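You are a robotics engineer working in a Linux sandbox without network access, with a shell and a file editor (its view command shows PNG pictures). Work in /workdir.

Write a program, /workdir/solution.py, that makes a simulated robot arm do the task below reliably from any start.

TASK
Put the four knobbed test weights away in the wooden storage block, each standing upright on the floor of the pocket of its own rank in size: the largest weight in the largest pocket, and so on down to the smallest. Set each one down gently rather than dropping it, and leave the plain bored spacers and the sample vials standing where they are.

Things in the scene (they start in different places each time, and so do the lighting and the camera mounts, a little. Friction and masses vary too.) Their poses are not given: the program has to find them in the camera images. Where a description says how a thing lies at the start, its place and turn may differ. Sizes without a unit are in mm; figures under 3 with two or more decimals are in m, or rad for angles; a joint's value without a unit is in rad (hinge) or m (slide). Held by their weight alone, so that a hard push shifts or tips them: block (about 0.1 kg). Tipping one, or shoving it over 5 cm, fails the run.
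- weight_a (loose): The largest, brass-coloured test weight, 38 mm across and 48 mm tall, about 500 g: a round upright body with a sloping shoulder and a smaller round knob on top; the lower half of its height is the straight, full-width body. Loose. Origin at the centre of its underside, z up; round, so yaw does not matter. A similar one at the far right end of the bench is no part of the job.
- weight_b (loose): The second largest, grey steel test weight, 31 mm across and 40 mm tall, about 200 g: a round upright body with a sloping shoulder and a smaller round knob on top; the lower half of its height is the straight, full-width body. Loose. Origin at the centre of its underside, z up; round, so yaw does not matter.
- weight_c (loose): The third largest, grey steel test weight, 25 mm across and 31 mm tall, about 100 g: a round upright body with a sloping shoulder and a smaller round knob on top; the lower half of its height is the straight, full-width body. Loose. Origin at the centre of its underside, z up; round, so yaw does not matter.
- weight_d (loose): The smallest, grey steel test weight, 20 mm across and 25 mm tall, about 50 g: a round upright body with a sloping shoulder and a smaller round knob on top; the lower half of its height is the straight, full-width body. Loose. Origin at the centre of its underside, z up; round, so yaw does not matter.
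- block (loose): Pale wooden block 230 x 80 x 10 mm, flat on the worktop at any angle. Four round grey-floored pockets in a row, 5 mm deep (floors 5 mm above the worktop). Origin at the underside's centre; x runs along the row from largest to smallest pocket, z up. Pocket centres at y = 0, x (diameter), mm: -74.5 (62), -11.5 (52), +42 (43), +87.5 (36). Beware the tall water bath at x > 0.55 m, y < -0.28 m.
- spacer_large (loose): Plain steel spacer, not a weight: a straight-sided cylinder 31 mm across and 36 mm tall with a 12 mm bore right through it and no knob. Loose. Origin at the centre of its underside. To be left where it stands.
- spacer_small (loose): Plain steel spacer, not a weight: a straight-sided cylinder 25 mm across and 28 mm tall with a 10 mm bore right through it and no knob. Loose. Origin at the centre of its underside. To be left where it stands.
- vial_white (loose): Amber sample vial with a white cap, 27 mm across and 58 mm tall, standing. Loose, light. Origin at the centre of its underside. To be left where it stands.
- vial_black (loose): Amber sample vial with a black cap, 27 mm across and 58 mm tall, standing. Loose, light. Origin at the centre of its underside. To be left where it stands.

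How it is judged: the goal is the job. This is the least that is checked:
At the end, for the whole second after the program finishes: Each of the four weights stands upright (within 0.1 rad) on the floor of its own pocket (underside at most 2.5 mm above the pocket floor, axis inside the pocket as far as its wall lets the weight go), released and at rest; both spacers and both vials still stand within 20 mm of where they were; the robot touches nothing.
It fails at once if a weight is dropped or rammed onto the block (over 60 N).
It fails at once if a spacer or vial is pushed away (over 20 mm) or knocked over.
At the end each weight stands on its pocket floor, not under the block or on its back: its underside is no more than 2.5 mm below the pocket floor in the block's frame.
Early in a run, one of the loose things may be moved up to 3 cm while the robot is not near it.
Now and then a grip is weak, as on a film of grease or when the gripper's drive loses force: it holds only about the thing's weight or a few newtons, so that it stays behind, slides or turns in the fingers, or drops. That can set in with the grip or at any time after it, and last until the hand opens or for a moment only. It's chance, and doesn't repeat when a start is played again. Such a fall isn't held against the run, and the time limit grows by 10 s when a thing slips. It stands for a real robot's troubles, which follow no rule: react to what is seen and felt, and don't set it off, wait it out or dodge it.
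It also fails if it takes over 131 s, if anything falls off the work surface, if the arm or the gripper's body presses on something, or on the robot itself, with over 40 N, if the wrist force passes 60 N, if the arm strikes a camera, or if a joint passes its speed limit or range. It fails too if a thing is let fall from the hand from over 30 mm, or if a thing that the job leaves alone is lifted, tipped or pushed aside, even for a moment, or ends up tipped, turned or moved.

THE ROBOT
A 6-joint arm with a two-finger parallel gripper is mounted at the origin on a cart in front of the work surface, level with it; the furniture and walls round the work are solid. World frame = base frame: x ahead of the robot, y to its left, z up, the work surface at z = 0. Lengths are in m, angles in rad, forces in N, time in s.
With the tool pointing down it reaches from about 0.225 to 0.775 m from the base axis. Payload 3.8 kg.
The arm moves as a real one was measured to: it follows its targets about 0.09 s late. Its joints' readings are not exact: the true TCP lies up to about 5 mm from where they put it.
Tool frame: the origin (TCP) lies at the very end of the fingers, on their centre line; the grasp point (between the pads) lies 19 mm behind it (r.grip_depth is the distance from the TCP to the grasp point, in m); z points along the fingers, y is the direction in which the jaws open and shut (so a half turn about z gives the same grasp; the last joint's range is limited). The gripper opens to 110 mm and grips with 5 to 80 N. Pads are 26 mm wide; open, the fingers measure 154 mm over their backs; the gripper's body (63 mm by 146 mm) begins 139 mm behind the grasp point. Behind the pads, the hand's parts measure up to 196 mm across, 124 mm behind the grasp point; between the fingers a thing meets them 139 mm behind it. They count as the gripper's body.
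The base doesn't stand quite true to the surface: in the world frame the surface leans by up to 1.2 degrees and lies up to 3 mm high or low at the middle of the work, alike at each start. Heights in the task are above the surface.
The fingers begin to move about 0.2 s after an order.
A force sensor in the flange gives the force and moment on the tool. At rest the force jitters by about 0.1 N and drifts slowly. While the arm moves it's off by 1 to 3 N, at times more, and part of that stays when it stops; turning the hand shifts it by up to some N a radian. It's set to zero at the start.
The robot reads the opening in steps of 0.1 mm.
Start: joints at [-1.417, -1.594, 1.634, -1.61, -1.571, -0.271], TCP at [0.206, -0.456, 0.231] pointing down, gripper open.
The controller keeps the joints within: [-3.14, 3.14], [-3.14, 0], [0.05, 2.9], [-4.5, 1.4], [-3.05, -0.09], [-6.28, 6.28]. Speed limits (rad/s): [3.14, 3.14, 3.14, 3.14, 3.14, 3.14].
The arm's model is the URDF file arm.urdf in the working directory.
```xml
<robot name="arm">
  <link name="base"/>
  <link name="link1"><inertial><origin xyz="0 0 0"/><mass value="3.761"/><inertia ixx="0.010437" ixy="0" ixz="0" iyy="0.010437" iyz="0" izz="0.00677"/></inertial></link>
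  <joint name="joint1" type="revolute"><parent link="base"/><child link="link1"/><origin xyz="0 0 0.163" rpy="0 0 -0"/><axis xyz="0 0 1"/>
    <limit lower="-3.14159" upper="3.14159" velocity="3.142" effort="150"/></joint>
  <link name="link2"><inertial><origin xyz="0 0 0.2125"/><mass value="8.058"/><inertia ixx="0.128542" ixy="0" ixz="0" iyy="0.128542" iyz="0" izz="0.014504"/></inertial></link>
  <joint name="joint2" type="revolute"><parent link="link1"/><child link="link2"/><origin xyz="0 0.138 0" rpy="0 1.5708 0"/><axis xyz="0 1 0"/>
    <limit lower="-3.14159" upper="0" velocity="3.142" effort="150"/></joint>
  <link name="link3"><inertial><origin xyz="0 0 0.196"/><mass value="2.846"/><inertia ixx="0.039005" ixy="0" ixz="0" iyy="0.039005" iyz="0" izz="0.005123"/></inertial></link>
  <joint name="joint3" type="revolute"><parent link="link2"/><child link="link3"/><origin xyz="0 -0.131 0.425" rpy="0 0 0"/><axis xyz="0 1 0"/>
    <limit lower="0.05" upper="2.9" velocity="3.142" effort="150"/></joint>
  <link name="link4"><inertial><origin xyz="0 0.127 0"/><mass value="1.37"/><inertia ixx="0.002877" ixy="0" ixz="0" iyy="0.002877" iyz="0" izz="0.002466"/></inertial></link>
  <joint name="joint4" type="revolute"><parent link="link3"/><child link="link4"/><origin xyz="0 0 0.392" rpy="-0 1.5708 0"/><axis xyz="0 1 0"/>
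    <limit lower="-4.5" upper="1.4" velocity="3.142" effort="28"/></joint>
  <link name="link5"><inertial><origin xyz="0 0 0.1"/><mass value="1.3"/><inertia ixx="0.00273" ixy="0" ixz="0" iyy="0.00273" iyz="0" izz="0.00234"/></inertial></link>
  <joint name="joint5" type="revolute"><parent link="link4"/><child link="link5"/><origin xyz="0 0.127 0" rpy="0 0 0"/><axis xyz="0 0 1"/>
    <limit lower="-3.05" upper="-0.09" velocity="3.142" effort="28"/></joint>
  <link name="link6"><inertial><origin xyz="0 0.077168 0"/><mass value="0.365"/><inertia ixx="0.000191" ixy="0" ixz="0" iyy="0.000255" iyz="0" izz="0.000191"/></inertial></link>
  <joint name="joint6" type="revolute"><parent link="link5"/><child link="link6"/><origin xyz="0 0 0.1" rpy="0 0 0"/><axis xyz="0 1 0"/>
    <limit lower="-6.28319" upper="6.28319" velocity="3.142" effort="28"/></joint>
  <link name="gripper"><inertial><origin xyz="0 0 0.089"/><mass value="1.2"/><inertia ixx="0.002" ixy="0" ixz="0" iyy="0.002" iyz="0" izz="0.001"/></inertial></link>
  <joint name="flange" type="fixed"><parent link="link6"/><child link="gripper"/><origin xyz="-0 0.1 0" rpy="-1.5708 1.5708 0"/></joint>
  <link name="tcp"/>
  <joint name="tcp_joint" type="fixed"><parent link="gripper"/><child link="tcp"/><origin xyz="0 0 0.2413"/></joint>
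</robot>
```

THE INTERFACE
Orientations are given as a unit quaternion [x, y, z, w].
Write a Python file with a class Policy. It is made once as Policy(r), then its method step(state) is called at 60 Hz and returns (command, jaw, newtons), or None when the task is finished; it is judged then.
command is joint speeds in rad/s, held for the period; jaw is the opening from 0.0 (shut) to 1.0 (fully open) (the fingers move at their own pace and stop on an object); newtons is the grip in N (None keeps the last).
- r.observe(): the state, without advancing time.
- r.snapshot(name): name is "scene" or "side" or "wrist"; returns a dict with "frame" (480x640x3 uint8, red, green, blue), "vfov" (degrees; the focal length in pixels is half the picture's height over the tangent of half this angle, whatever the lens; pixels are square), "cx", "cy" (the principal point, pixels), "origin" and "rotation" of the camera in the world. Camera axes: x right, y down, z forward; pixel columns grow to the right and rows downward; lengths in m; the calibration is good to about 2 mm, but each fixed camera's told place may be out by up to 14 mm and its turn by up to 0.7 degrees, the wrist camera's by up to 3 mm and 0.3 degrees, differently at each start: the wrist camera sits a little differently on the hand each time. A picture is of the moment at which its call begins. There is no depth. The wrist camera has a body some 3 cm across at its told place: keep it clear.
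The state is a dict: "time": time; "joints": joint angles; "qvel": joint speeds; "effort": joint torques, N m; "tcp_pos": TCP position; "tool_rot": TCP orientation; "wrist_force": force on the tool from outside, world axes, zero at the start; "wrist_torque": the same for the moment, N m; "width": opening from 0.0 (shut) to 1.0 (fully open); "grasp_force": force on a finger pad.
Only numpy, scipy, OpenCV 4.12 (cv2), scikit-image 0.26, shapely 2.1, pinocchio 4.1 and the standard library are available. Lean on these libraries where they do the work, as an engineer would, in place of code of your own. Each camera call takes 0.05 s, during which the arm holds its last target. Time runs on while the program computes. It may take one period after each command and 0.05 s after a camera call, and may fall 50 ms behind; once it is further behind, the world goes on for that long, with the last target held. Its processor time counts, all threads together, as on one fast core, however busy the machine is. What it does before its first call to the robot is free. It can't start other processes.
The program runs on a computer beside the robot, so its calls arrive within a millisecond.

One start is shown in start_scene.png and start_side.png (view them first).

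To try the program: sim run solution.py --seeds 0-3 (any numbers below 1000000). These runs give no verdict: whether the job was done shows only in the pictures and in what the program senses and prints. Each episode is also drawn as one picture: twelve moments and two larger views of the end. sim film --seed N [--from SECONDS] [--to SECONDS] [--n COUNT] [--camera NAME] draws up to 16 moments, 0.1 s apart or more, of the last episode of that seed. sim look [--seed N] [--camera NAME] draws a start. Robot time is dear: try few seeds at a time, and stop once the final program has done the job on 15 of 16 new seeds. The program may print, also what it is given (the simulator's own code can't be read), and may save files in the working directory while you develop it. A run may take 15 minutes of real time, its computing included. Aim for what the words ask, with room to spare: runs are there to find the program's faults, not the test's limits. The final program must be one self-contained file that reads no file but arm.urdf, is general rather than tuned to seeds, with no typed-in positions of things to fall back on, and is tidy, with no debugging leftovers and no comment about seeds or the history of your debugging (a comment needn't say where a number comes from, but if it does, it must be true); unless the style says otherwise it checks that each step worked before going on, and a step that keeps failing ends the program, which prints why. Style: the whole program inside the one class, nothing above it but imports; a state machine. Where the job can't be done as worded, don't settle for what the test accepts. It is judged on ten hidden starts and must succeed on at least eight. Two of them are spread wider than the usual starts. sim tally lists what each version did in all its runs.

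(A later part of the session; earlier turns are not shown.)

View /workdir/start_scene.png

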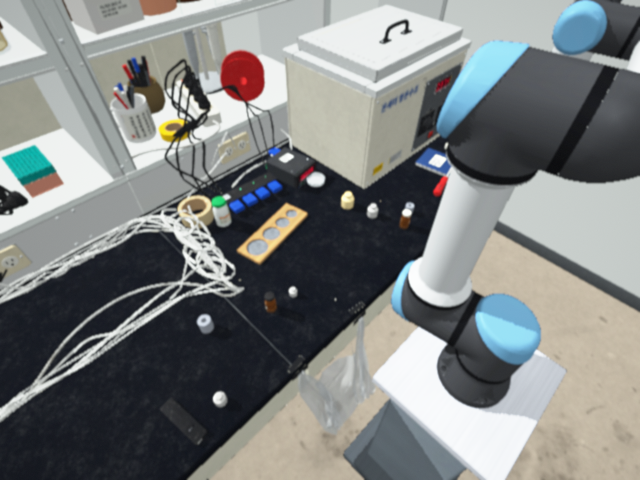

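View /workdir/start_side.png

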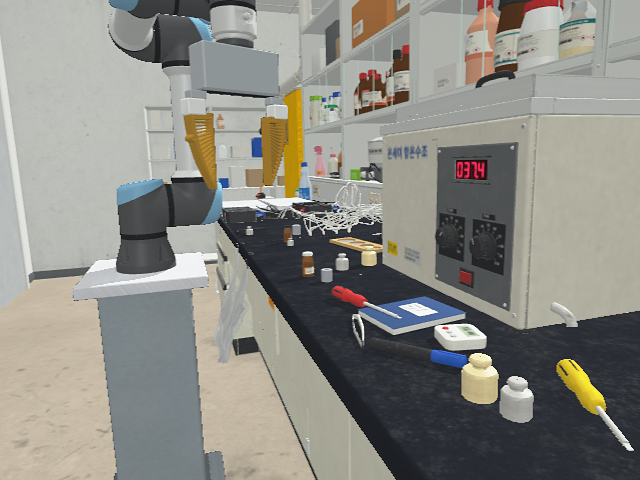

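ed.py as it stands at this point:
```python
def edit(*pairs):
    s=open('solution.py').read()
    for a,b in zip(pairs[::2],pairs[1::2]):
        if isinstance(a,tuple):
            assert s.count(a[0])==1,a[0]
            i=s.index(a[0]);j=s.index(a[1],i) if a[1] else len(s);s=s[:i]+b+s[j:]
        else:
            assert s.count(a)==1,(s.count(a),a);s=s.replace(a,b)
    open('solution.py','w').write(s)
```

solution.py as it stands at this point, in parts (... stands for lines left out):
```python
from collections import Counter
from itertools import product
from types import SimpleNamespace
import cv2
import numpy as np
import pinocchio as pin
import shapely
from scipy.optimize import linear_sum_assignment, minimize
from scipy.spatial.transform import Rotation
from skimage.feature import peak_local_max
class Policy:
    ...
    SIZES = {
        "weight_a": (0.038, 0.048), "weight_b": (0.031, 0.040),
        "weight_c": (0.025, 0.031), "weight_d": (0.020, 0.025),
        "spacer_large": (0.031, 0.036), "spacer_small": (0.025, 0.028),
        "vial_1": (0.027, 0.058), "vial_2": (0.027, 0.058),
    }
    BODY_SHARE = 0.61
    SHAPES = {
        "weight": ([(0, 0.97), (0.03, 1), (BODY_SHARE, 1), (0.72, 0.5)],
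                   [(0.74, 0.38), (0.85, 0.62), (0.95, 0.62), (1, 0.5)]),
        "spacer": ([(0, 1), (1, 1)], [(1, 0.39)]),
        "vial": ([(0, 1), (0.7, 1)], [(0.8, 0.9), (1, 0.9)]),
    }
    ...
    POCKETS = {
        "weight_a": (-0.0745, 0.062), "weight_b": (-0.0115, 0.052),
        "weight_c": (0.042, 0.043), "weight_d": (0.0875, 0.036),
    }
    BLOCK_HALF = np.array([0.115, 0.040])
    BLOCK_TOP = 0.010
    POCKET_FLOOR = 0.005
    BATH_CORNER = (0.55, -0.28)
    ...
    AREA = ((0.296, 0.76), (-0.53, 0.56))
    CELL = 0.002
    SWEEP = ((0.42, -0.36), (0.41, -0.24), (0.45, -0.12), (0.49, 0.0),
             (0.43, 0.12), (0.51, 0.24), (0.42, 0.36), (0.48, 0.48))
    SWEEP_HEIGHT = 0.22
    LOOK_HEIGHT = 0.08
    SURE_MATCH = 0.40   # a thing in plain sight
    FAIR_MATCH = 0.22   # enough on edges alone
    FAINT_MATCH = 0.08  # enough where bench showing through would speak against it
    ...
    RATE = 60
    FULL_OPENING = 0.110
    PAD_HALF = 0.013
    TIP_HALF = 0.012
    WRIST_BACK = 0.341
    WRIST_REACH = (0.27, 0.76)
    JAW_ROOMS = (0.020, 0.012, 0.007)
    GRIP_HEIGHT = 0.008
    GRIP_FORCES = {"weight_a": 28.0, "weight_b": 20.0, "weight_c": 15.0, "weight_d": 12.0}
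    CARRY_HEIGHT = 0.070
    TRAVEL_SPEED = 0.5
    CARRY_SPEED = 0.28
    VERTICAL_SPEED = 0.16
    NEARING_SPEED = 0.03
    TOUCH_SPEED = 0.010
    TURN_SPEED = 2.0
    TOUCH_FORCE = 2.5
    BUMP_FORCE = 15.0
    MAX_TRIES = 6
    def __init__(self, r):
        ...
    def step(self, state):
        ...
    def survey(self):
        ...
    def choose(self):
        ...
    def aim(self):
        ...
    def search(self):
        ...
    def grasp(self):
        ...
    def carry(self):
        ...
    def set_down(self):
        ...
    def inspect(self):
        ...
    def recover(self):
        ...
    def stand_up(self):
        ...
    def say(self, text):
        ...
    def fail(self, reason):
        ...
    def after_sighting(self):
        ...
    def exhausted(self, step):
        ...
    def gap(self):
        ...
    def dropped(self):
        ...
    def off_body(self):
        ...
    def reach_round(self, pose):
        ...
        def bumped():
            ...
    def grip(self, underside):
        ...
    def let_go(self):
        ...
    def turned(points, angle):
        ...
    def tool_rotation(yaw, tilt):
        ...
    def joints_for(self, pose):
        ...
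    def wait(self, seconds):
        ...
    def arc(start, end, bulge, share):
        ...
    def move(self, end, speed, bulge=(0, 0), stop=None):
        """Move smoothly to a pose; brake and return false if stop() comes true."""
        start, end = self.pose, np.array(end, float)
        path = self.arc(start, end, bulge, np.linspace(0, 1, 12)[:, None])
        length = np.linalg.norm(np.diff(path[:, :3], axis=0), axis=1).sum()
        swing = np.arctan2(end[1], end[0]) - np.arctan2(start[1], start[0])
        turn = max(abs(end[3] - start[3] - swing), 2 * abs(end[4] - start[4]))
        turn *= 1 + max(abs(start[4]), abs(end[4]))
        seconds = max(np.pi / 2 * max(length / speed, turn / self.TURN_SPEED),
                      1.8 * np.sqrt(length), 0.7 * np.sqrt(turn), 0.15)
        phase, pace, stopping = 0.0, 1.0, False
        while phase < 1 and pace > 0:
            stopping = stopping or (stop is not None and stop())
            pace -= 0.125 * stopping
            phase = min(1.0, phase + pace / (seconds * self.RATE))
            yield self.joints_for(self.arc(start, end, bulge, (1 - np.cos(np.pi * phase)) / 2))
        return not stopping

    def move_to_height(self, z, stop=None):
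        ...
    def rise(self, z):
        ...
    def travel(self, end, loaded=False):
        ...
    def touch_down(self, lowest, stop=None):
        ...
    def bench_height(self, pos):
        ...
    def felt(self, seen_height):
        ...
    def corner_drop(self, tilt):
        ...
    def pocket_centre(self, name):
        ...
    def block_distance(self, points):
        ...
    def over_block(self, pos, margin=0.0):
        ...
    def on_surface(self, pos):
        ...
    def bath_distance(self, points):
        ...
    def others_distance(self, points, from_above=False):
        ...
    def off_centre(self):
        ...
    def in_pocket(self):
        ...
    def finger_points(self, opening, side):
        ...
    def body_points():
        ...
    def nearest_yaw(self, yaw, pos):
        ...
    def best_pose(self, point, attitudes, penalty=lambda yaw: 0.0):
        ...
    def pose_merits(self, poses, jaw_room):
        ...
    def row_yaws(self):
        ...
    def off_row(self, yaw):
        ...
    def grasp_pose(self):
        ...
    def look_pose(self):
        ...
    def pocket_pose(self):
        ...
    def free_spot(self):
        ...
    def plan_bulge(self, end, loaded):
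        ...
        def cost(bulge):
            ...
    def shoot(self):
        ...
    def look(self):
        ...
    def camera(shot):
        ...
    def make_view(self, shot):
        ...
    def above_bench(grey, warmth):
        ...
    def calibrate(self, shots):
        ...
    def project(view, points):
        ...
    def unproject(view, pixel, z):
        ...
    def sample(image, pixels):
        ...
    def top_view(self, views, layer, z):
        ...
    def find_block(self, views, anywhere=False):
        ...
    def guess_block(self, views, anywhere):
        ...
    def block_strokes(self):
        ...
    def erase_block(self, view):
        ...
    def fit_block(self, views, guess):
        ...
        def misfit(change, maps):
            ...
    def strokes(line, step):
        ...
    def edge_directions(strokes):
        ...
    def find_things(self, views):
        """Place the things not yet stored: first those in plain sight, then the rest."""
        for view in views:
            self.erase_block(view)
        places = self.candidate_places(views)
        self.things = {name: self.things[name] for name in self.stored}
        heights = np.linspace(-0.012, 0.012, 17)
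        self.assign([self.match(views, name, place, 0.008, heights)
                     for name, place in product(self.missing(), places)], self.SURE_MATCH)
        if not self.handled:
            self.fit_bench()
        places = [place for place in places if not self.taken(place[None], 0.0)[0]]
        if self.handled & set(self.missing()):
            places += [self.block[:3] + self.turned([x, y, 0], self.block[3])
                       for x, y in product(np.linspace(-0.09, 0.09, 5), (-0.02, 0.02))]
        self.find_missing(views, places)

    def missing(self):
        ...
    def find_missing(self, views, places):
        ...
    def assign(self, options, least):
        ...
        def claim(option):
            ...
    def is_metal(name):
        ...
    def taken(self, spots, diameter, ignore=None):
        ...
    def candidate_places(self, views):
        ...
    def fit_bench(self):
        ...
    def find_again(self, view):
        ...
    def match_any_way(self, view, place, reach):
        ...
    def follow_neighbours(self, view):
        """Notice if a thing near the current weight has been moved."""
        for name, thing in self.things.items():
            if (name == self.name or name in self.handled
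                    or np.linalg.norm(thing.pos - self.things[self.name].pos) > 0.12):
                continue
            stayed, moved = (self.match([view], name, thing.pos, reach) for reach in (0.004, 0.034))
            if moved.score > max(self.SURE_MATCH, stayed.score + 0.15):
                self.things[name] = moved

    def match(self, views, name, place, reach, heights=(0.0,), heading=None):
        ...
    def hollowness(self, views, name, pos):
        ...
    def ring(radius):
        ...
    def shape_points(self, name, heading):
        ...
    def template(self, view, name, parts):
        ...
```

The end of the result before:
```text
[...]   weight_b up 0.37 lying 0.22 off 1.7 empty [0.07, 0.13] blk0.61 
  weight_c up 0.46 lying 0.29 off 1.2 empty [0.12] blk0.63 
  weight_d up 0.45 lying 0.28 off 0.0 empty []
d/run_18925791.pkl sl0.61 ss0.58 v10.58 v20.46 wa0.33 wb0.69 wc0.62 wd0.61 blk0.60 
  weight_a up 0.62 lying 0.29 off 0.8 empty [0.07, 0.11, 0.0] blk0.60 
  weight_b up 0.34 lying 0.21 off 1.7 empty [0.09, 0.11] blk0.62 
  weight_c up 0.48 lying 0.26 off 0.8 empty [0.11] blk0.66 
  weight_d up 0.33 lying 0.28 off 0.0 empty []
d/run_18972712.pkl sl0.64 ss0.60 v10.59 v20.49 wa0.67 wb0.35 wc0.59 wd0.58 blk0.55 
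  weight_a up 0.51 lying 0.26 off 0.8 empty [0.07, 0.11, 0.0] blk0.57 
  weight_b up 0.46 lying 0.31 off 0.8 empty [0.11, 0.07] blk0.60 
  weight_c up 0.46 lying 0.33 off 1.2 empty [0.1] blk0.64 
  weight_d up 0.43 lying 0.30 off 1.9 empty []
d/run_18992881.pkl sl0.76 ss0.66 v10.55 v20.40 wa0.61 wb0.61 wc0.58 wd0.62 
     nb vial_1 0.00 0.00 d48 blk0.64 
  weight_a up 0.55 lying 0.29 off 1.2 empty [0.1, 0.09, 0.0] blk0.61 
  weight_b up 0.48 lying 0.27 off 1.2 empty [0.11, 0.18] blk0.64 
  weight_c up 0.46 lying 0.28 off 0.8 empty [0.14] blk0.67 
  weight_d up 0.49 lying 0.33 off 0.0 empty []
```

```bash
cd /workdir; python3 - <<'E'
from ed import edit
edit("moved.score > max(self.SURE_MATCH, stayed.score + 0.15)","moved.score > max(stayed.score, 0.15) + 0.15")
E
cat > topple.txt <<'E'
Dev = Policy
class Policy(Dev):
    todo = None
    def carry(s):
        if s.todo is None: s.todo=set(WHICH)
        if s.name in s.todo:
            s.todo.discard(s.name)
            spot=s.free_spot(); b=s.felt(s.bench_height(spot))
            yield from s.move_to_height(.085)
            yield from s.travel([*spot,.085,s.nearest_yaw(-np.pi/2,spot),-1.0],loaded=True)
            yield from s.move_to_height(b+.026)
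            s.opening=.07; yield from s.wait(.5); s.jaw_room=.04
            return 'recover'
        return (yield from super().carry())
E
cat > drop.txt <<'E'
Dev = Policy
class Policy(Dev):
    done_=None; until=-1
    def step(s,st):
        o=super().step(st)
        if s.done_ is None: s.done_=set()
        if o and s.state=='carry' and s.name not in s.done_ and s.pose[2]>.07 and s.block_distance(s.pose)<dict(weight_a=.09,weight_b=.005,weight_c=.06,weight_d=-.012)[s.name]:
            s.done_.add(s.name); s.until=st['time']+.1; s.say('FORCED DROP')
        if o and st['time']<s.until: return o[0],(s.SIZES[s.name][0]+.004)/.11,o[2]
        return o
E
(cat solution.py wrap.txt topple.txt; echo "WHICH=['weight_a','weight_d']") > t1.py; cat solution.py wrap.txt drop.txt > t2.py
sim run t1.py --seeds 3 > l1.txt; sim run t2.py --seeds 4,5 > l2.txt; cat l1.txt l2.txt | grep -v "\-> set_down\|-> choose\|-> survey None\|-> aim"
```

```text
seed 3: ran (130.17 s, 3.77 s of it while the program computed)
  peaks (forces smoothed over 0.04 s; joint_speed as a share of its limit): {'wrist_N': 11.46, 'joint_speed': 0.62}
  printed:
        sl0.57 ss0.64 v10.55 v20.35 wa0.63 wb0.66 wc0.60 wd0.59 [ 0.8 -0.7  0. ]
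    [ 12.0 s]   -> grasp weight_a 0.71 [ 0.334 -0.306  0.002] None yaw/tilt [-4.54  0.  ]
    [ 14.8 s]    touch True z=2.2 expect 2.3 gap 58.0
    [ 21.9 s] weight_a slipped from the fingers
    [ 21.9 s]   -> recover weight_a 0.00 [ 0.38  -0.31   0.003] None yaw/tilt [-1.57 -1.  ]
    [ 27.8 s] weight_a lies on its side: standing it up
    [ 27.8 s]   -> stand_up weight_a 0.47 [ 0.383 -0.292  0.003] 1.5707963267948966 yaw/tilt [-4.36  0.  ]
    [ 32.6 s]    touch True z=9.9 expect 2.6 gap 58.0
    [ 42.5 s]    touch True z=18.6 expect 19.4 gap 34.5
    [ 46.3 s]   -> grasp weight_a 0.69 [ 0.381 -0.309  0.003] None yaw/tilt [-4.71  0.  ]
    [ 49.2 s]    touch True z=1.8 expect 2.7 gap 58.0
    [ 57.3 s]    touch True z=11.1 expect 11.3 gap 34.4
    [ 58.9 s] weight_a stands 1.1 mm from its pocket's centre
    [ 60.4 s]   -> grasp weight_b 0.68 [ 0.318  0.31  -0.004] None yaw/tilt [-2.62  0.  ]
    [ 62.3 s]    touch True z=-2.4 expect -4.6 gap 51.0
    [ 70.4 s]    touch True z=10.6 expect 13.6 gap 27.8
    [ 72.0 s] weight_b stands 1.4 mm from its pocket's centre
    [ 73.7 s]   -> grasp weight_c 0.73 [ 0.476 -0.336  0.004] None yaw/tilt [-3.14  0.  ]
    [ 76.3 s]    touch True z=1.1 expect 5.2 gap 45.0
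    [ 84.0 s]    touch True z=10.2 expect 9.4 gap 21.6
    [ 85.7 s] weight_c stands 0.3 mm from its pocket's centre
    [ 87.2 s]   -> grasp weight_d 0.59 [ 0.473 -0.248  0.003] None yaw/tilt [-3.84  0.  ]
    [ 89.4 s]    touch True z=0.4 expect 0.2 gap 40.0
    [ 95.8 s] weight_d slipped from the fingers
    [ 95.8 s]   -> recover weight_d 0.00 [ 0.41  -0.31   0.003] None yaw/tilt [-1.57 -1.  ]
    [100.5 s] weight_d lies on its side: standing it up
    [100.5 s]   -> stand_up weight_d 0.56 [ 0.412 -0.289  0.003] 1.5707963267948966 yaw/tilt [-1.57 -0.  ]
    [105.0 s]    touch True z=9.4 expect 0.2 gap 40.0
    [113.0 s]    touch True z=13.0 expect 10.5 gap 16.3
    [116.9 s]   -> grasp weight_d 0.69 [ 0.41  -0.312  0.003] None yaw/tilt [-1.57  0.  ]
    [119.3 s]    touch True z=1.4 expect 0.4 gap 40.0
    [126.9 s]    touch True z=9.7 expect 10.6 gap 16.5
    [128.5 s] weight_d stands 1.4 mm from its pocket's centre
    [128.7 s] all four weights stand in their pockets
    d/run_19614083.pkl
seed 3 drawn, picture: /workdir/pics/film_23_3.png
1 run
seed 4: stopped at 21.29 s: the program stopped with an error, or used up its computing time (21.29 s, 2.33 s of it while the program computed)
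  peaks (forces smoothed over 0.04 s; joint_speed as a share of its limit): {'wrist_N': 8.19, 'joint_speed': 0.57}
  printed:
    Traceback (most recent call last):
      File "/workdir/t2.py", line 1093, in step
        o=super().step(st)
      File "/workdir/t2.py", line 1078, in step
        o = super().step(st)
      File "/workdir/t2.py", line 127, in step
        target = next(self.activity)
      File "/workdir/t2.py", line 200, in search
        self.assign_on_surface(views, places)
        ^^^^^^^^^^^^^^^^^^^^^^
    AttributeError: 'Policy' object has no attribute 'assign_on_surface'
        sl0.55 ss0.63 v10.56 v20.23 wa0.65 wb0.60 wc0.61 wd0.60 [ 2.4 -0.7 -0. ]
    [ 10.4 s]   -> grasp weight_a 0.69 [ 0.462  0.412 -0.005] None yaw/tilt [-1.57  0.  ]
    [ 13.0 s]    touch True z=-4.3 expect -5.4 gap 58.0
    [ 15.0 s] FORCED DROP
    [ 15.6 s] weight_a slipped from the fingers
    [ 15.6 s]   -> recover weight_a 0.00 [0.511 0.209 0.005] None yaw/tilt [-1.43  0.  ]
    [ 17.2 s] weight_a is not plainly seen: looking from several sides
    [ 17.2 s]   -> search weight_a  yaw/tilt [-1.05  0.  ]
seed 5: stopped at 24.07 s: the program stopped with an error, or used up its computing time (24.07 s, 2.24 s of it while the program computed)
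  peaks (forces smoothed over 0.04 s; joint_speed as a share of its limit): {'wrist_N': 8.25, 'joint_speed': 0.65}
  printed:
    Traceback (most recent call last):
      File "/workdir/t2.py", line 1093, in step
        o=super().step(st)
      File "/workdir/t2.py", line 1078, in step
        o = super().step(st)
      File "/workdir/t2.py", line 127, in step
        target = next(self.activity)
      File "/workdir/t2.py", line 200, in search
        self.assign_on_surface(views, places)
        ^^^^^^^^^^^^^^^^^^^^^^
    AttributeError: 'Policy' object has no attribute 'assign_on_surface'
        sl0.47 ss0.48 v10.57 v20.30 wa0.58 wb0.55 wc0.56 wd0.51 [ 3.4  0.1 -0. ]
    [ 12.1 s]   -> grasp weight_a 0.72 [ 0.475 -0.286 -0.001] None yaw/tilt [-3.67  0.  ]
    [ 14.5 s]    touch True z=0.8 expect -1.4 gap 58.0
    [ 17.2 s] FORCED DROP
    [ 17.9 s] weight_a slipped from the fingers
    [ 17.9 s]   -> recover weight_a 0.00 [ 0.432  0.045 -0.003] None yaw/tilt [-0.36  0.  ]
    [ 20.0 s] weight_a is not plainly seen: looking from several sides
    [ 20.0 s]   -> search weight_a  yaw/tilt [-1.75  0.  ]
seed 4 drawn, picture: /workdir/pics/film_25_4.png
seed 5 drawn, picture: /workdir/pics/film_25_5.png
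2 run
```

```bash
cd /workdir; python3 - <<'E'
from ed import edit
edit("self.assign_on_surface(views, places)","self.find_missing(views, places)",
"2 * abs(end[4] - start[4]))\n        turn *= 1 + max(","1.5 * abs(end[4] - start[4]))\n        turn *= 1 + 0.4 * max(")
import re
s=open('solution.py').read()
used=set(re.findall(r'self\.(\w+)',s));df=set(re.findall(r'def (\w+)',s))|set(re.findall(r'^    (\w+) =',s,re.M))|set(re.findall(r'self\.(\w+) = ',s))
print(used-df,df-used)
E
cat solution.py wrap.txt drop.txt > t2.py; sim run t2.py --seeds 4,5 > l2.txt; cat l2.txt | grep -v "\-> set_down\|-> choose\|-> survey None\|-> aim"
```

```text
set() {'cost', 'claim', 'misfit', 'bumped', '__init__', 'step'}
seed 4: stopped at 131.01 s: out of time (131.01 s, 36.06 s of it while the program computed)
  peaks (forces smoothed over 0.04 s; joint_speed as a share of its limit): {'wrist_N': 10.67, 'joint_speed': 0.63}
  printed:
        sl0.55 ss0.63 v10.56 v20.23 wa0.65 wb0.60 wc0.61 wd0.60 [ 2.4 -0.7 -0. ]
    [ 10.2 s]   -> grasp weight_a 0.69 [ 0.462  0.412 -0.005] None yaw/tilt [-1.57  0.  ]
    [ 12.8 s]    touch True z=-4.3 expect -5.4 gap 58.0
    [ 14.9 s] FORCED DROP
    [ 15.5 s] weight_a slipped from the fingers
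    [ 15.5 s]   -> recover weight_a 0.00 [0.511 0.209 0.005] None yaw/tilt [-1.43  0.  ]
    [ 17.0 s] weight_a is not plainly seen: looking from several sides
    [ 17.0 s]   -> search weight_a  yaw/tilt [-1.05  0.  ]
        sl0.55 ss0.63 v10.56 v20.23 wb0.60 wc0.61 wd0.60 [ 2.4 -0.7 -0. ]
    [ 21.1 s]   -> survey weight_a  yaw/tilt [-1.57  0.  ]
        sl0.56 ss0.64 v10.56 v20.23 wa0.19 wb0.60 wc0.62 wd0.61 [ 2.4 -0.7  0. ]
    [ 40.3 s]   -> grasp weight_b 0.70 [ 0.408 -0.204 -0.001] None yaw/tilt [-1.57  0.  ]
    [ 42.5 s]    touch True z=0.6 expect 0.1 gap 51.0
    [ 45.2 s] FORCED DROP
    [ 45.8 s] weight_b slipped from the fingers
    [ 45.8 s]   -> recover weight_b 0.00 [0.525 0.095 0.   ] None yaw/tilt [-1.49  0.  ]
    [ 47.1 s] weight_b is not plainly seen: looking from several sides
    [ 47.1 s]   -> search weight_b  yaw/tilt [-1.57  0.  ]
        sl0.56 ss0.64 v10.56 v20.23 wa0.19 wc0.62 wd0.61 [ 2.4 -0.7  0. ]
    [ 51.2 s]   -> survey weight_b  yaw/tilt [-1.57  0.  ]
        sl0.56 ss0.63 v10.57 v20.23 wa0.19 wc0.62 wd0.61 [ 2.4 -0.7  0. ]
    [ 73.3 s]   -> grasp weight_c 0.73 [ 0.402 -0.261 -0.   ] None yaw/tilt [-1.57  0.  ]
    [ 75.5 s]    touch True z=1.2 expect 1.0 gap 45.0
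    [ 78.0 s] FORCED DROP
    [ 78.5 s] weight_c slipped from the fingers
    [ 78.5 s]   -> recover weight_c 0.00 [ 0.515 -0.004  0.005] None yaw/tilt [-1.51  0.  ]
    [ 80.0 s] weight_c is not plainly seen: looking from several sides
    [ 80.0 s]   -> search weight_c  yaw/tilt [-1.57  0.  ]
    [ 84.0 s] weight_c lies on its side: standing it up
        sl0.56 ss0.63 v10.57 v20.23 wa0.19 wc0.29 wd0.61 [ 2.4 -0.7  0. ]
    [ 84.0 s]   -> stand_up weight_c 0.29 [ 0.506 -0.053 -0.003] 4.537856055185257 yaw/tilt [-1.57  0.  ]
    [ 92.9 s]    touch True z=6.4 expect -1.4 gap 45.0
    [ 99.7 s]    touch True z=9.2 expect 9.6 gap 22.1
    [102.5 s]   -> grasp weight_c 0.71 [ 0.51  -0.073 -0.003] None yaw/tilt [-1.57  0.  ]
    [105.1 s]    touch True z=-1.4 expect -1.3 gap 45.0
    [111.0 s]    touch True z=10.1 expect 10.0 gap 21.6
    [112.6 s] weight_c stands 1.3 mm from its pocket's centre
    [114.2 s]   -> grasp weight_d 0.61 [ 0.469 -0.32  -0.001] None yaw/tilt [-2.97  0.  ]
    [116.4 s]    touch True z=1.0 expect 0.7 gap 40.0
    [119.5 s] FORCED DROP
    [120.4 s]    touch False z=75.4 expect 10.4 gap 0.5
    [120.4 s] weight_d slipped from the fingers
    [120.4 s]   -> recover weight_d 0.00 [0.541 0.008 0.   ] None yaw/tilt [-4.65  0.  ]
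    [121.7 s] weight_d is not plainly seen: looking from several sides
    [121.7 s]   -> search weight_d  yaw/tilt [-4.71  0.  ]
        sl0.56 ss0.63 v10.57 v20.23 wa0.19 wc0.40 wd0.29 [ 2.4 -0.7  0. ]
    [127.4 s]   -> grasp weight_d 0.29 [0.535 0.003 0.   ] None yaw/tilt [-1.57  0.  ]
seed 5: stopped at 151.01 s: out of time (151.01 s, 29.06 s of it while the program computed)
  peaks (forces smoothed over 0.04 s; joint_speed as a share of its limit): {'wrist_N': 14.16, 'joint_speed': 0.73}
  printed:
        sl0.47 ss0.48 v10.57 v20.30 wa0.58 wb0.55 wc0.56 wd0.51 [ 3.4  0.1 -0. ]
    [ 12.0 s]   -> grasp weight_a 0.72 [ 0.475 -0.286 -0.001] None yaw/tilt [-3.67  0.  ]
    [ 14.4 s]    touch True z=0.8 expect -1.4 gap 58.0
    [ 15.8 s] weight_a slipped from the fingers
    [ 15.8 s]   -> recover weight_a 0.00 [ 0.475 -0.286 -0.001] None yaw/tilt [-3.67  0.  ]
    [ 17.1 s]   -> grasp weight_a 0.73 [ 0.475 -0.285 -0.001] None yaw/tilt [-3.67  0.  ]
    [ 19.8 s]    touch True z=0.3 expect 0.7 gap 58.0
    [ 22.5 s] FORCED DROP
    [ 23.2 s] weight_a slipped from the fingers
    [ 23.2 s]   -> recover weight_a 0.00 [ 0.432  0.048 -0.003] None yaw/tilt [-0.34  0.  ]
    [ 24.6 s]   -> grasp weight_a 0.63 [ 0.433  0.007 -0.003] None yaw/tilt [-0.18  0.  ]
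    [ 27.8 s]    touch True z=-1.7 expect -0.9 gap 58.0
    [ 34.4 s]    touch True z=10.5 expect 10.2 gap 33.3
    [ 36.1 s] weight_a stands 1.0 mm from its pocket's centre
    [ 37.4 s]   -> grasp weight_b 0.71 [ 0.545  0.358 -0.005] None yaw/tilt [-0.17  0.  ]
    [ 39.7 s]    touch True z=-5.1 expect -4.1 gap 51.0
    [ 42.3 s] FORCED DROP
    [ 43.3 s]    touch False z=74.1 expect 9.1 gap 0.5
    [ 43.3 s] weight_b slipped from the fingers
    [ 43.3 s]   -> recover weight_b 0.00 [0.486 0.084 0.001] None yaw/tilt [-0.15  0.  ]
    [ 44.6 s] weight_b is not plainly seen: looking from several sides
    [ 44.6 s]   -> search weight_b  yaw/tilt [-0.17  0.  ]
        sl0.47 ss0.48 v10.57 v20.30 wa0.63 wc0.56 wd0.51 [ 3.4  0.1 -0. ]
    [ 49.4 s]   -> survey weight_b  yaw/tilt [-1.57  0.  ]
        sl0.47 ss0.47 v10.57 v20.30 wa0.45 wb0.48 wc0.56 wd0.51 [3.4 0.1 0. ]
    [ 74.2 s]   -> grasp weight_c 0.59 [ 0.454 -0.407 -0.001] None yaw/tilt [-2.97  0.  ]
    [ 76.1 s]    touch True z=1.5 expect -0.9 gap 45.0
    [ 79.6 s] FORCED DROP
    [ 80.2 s] weight_c slipped from the fingers
    [ 80.2 s]   -> recover weight_c 0.00 [0.536 0.05  0.006] None yaw/tilt [-3.29  0.  ]
    [ 81.6 s] weight_c is not plainly seen: looking from several sides
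    [ 81.6 s]   -> search weight_c  yaw/tilt [-2.97  0.  ]
    [ 86.0 s] weight_c lies on its side with no room for the hand
        sl0.47 ss0.47 v10.57 v20.30 wa0.45 wb0.48 wc0.36 wd0.51 [3.4 0.1 0. ]
    [ 90.2 s]   -> grasp weight_d 0.62 [ 0.419 -0.205 -0.001] None yaw/tilt [-3.14  0.  ]
    [ 92.4 s]    touch True z=-0.0 expect 0.7 gap 40.0
    [ 95.4 s] FORCED DROP
    [ 96.4 s]    touch False z=75.7 expect 10.7 gap 0.5
    [ 96.4 s] weight_d slipped from the fingers
    [ 96.4 s]   -> recover weight_d 0.00 [0.585 0.069 0.001] None yaw/tilt [-3.29  0.  ]
    [ 97.7 s] weight_d is not plainly seen: looking from several sides
    [ 97.7 s]   -> search weight_d  yaw/tilt [-3.32  0.  ]
        sl0.47 ss0.47 v10.57 v20.30 wa0.45 wb0.48 wc0.39 wd0.32 [3.4 0.1 0. ]
    [102.3 s]   -> grasp weight_d 0.32 [ 0.587  0.079 -0.   ] None yaw/tilt [-1.57  0.  ]
    [111.2 s]    touch True z=5.8 expect 2.7 gap 40.0
    [116.9 s]    touch True z=8.8 expect 10.7 gap 15.1
    [118.5 s] weight_d stands 0.2 mm from its pocket's centre
    [119.5 s] weight_b lies on its side: moving it clear
    [119.5 s]   -> stand_up weight_b 0.64 [ 0.482 -0.019 -0.003] 1.3962634015954636 yaw/tilt [-2.79  0.  ]
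    [122.8 s]    touch True z=-2.0 expect -1.3 gap 51.0
    [129.5 s]    touch True z=-0.2 expect 13.0 gap 27.0
    [132.3 s] weight_b lies on its side: standing it up
    [132.3 s]   -> stand_up weight_b 0.60 [ 0.439 -0.034 -0.002] 1.5707963267948966 yaw/tilt [-0.17 -0.  ]
    [136.4 s]    touch True z=4.8 expect -1.0 gap 51.0
    [143.6 s]    touch True z=14.7 expect 13.0 gap 26.4
    [146.7 s]   -> grasp weight_b 0.71 [ 0.439 -0.049 -0.002] None yaw/tilt [-0.17  0.  ]
    [149.3 s]    touch True z=-1.4 expect -0.9 gap 51.0
seed 4 drawn, picture: /workdir/pics/film_27_4.png
seed 5 drawn, picture: /workdir/pics/film_27_5.png
2 run
```

View /workdir/pics/film_27_4.png

View /workdir/pics/film_27_5.png

```bash
cd /workdir; sim film --seed 4 --from 45.1 --to 47.6 --n 12 --camera wrist | tee f.txt; cp $(grep -o '/workdir.*png' f.txt) m.png
```

View /workdir/m.png

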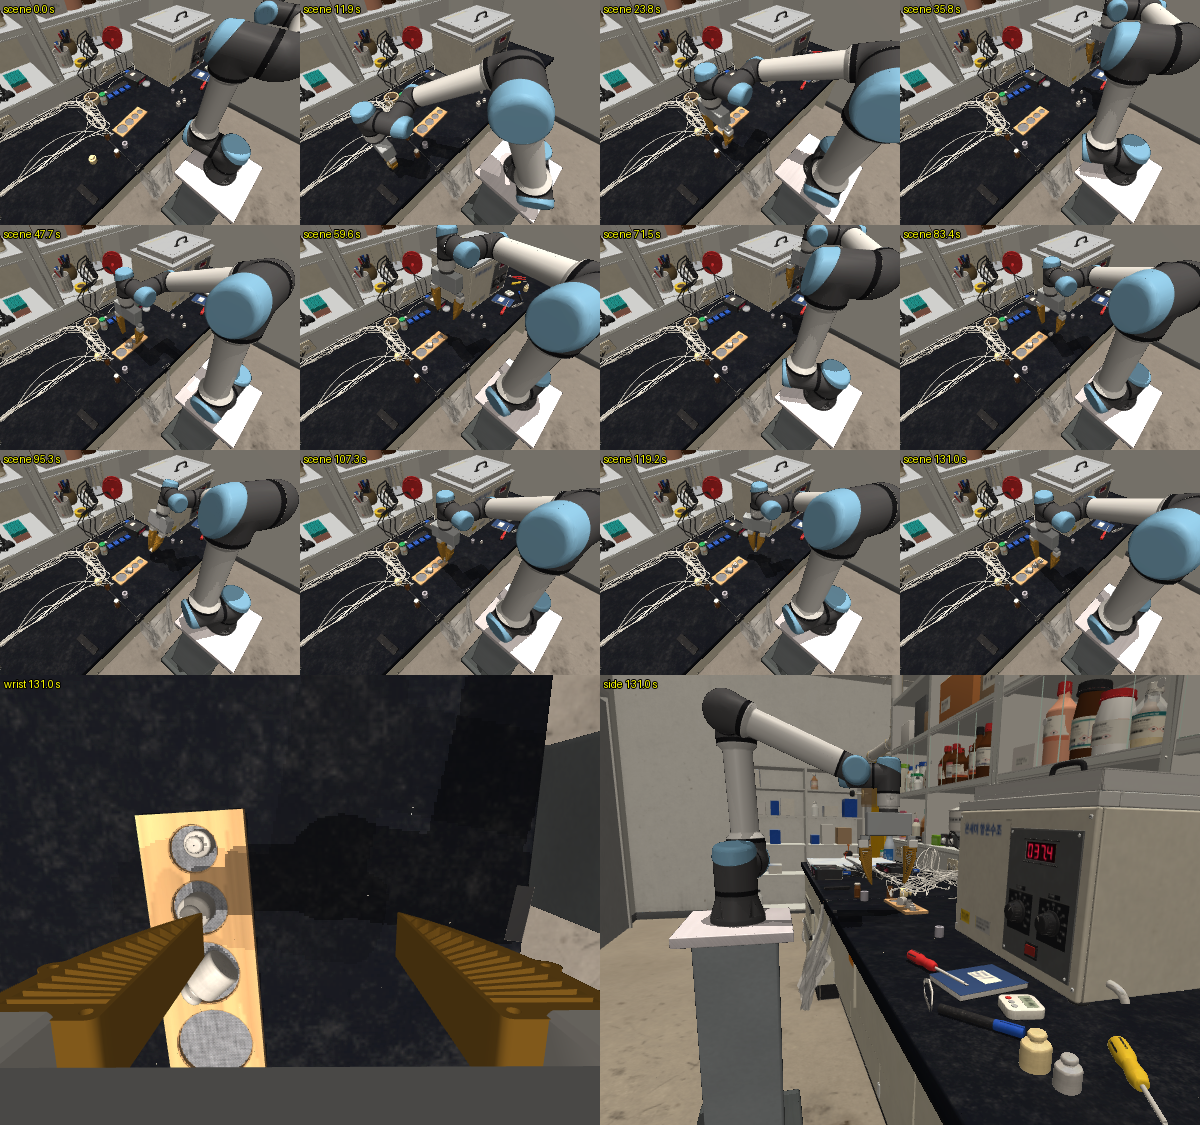

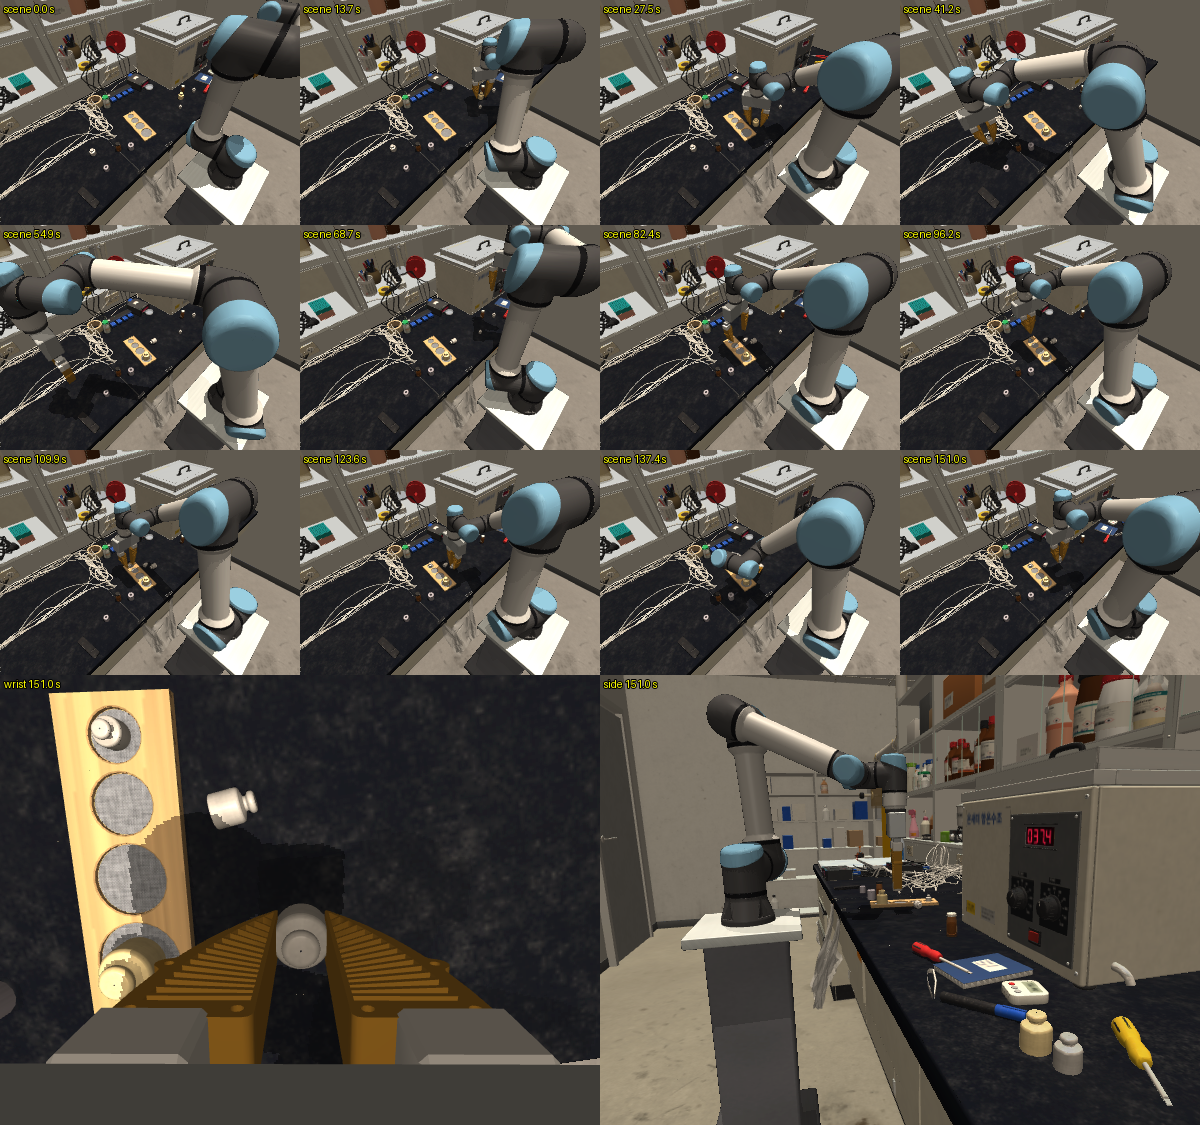

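```text
picture: /workdir/pics/part_0_4.png
```

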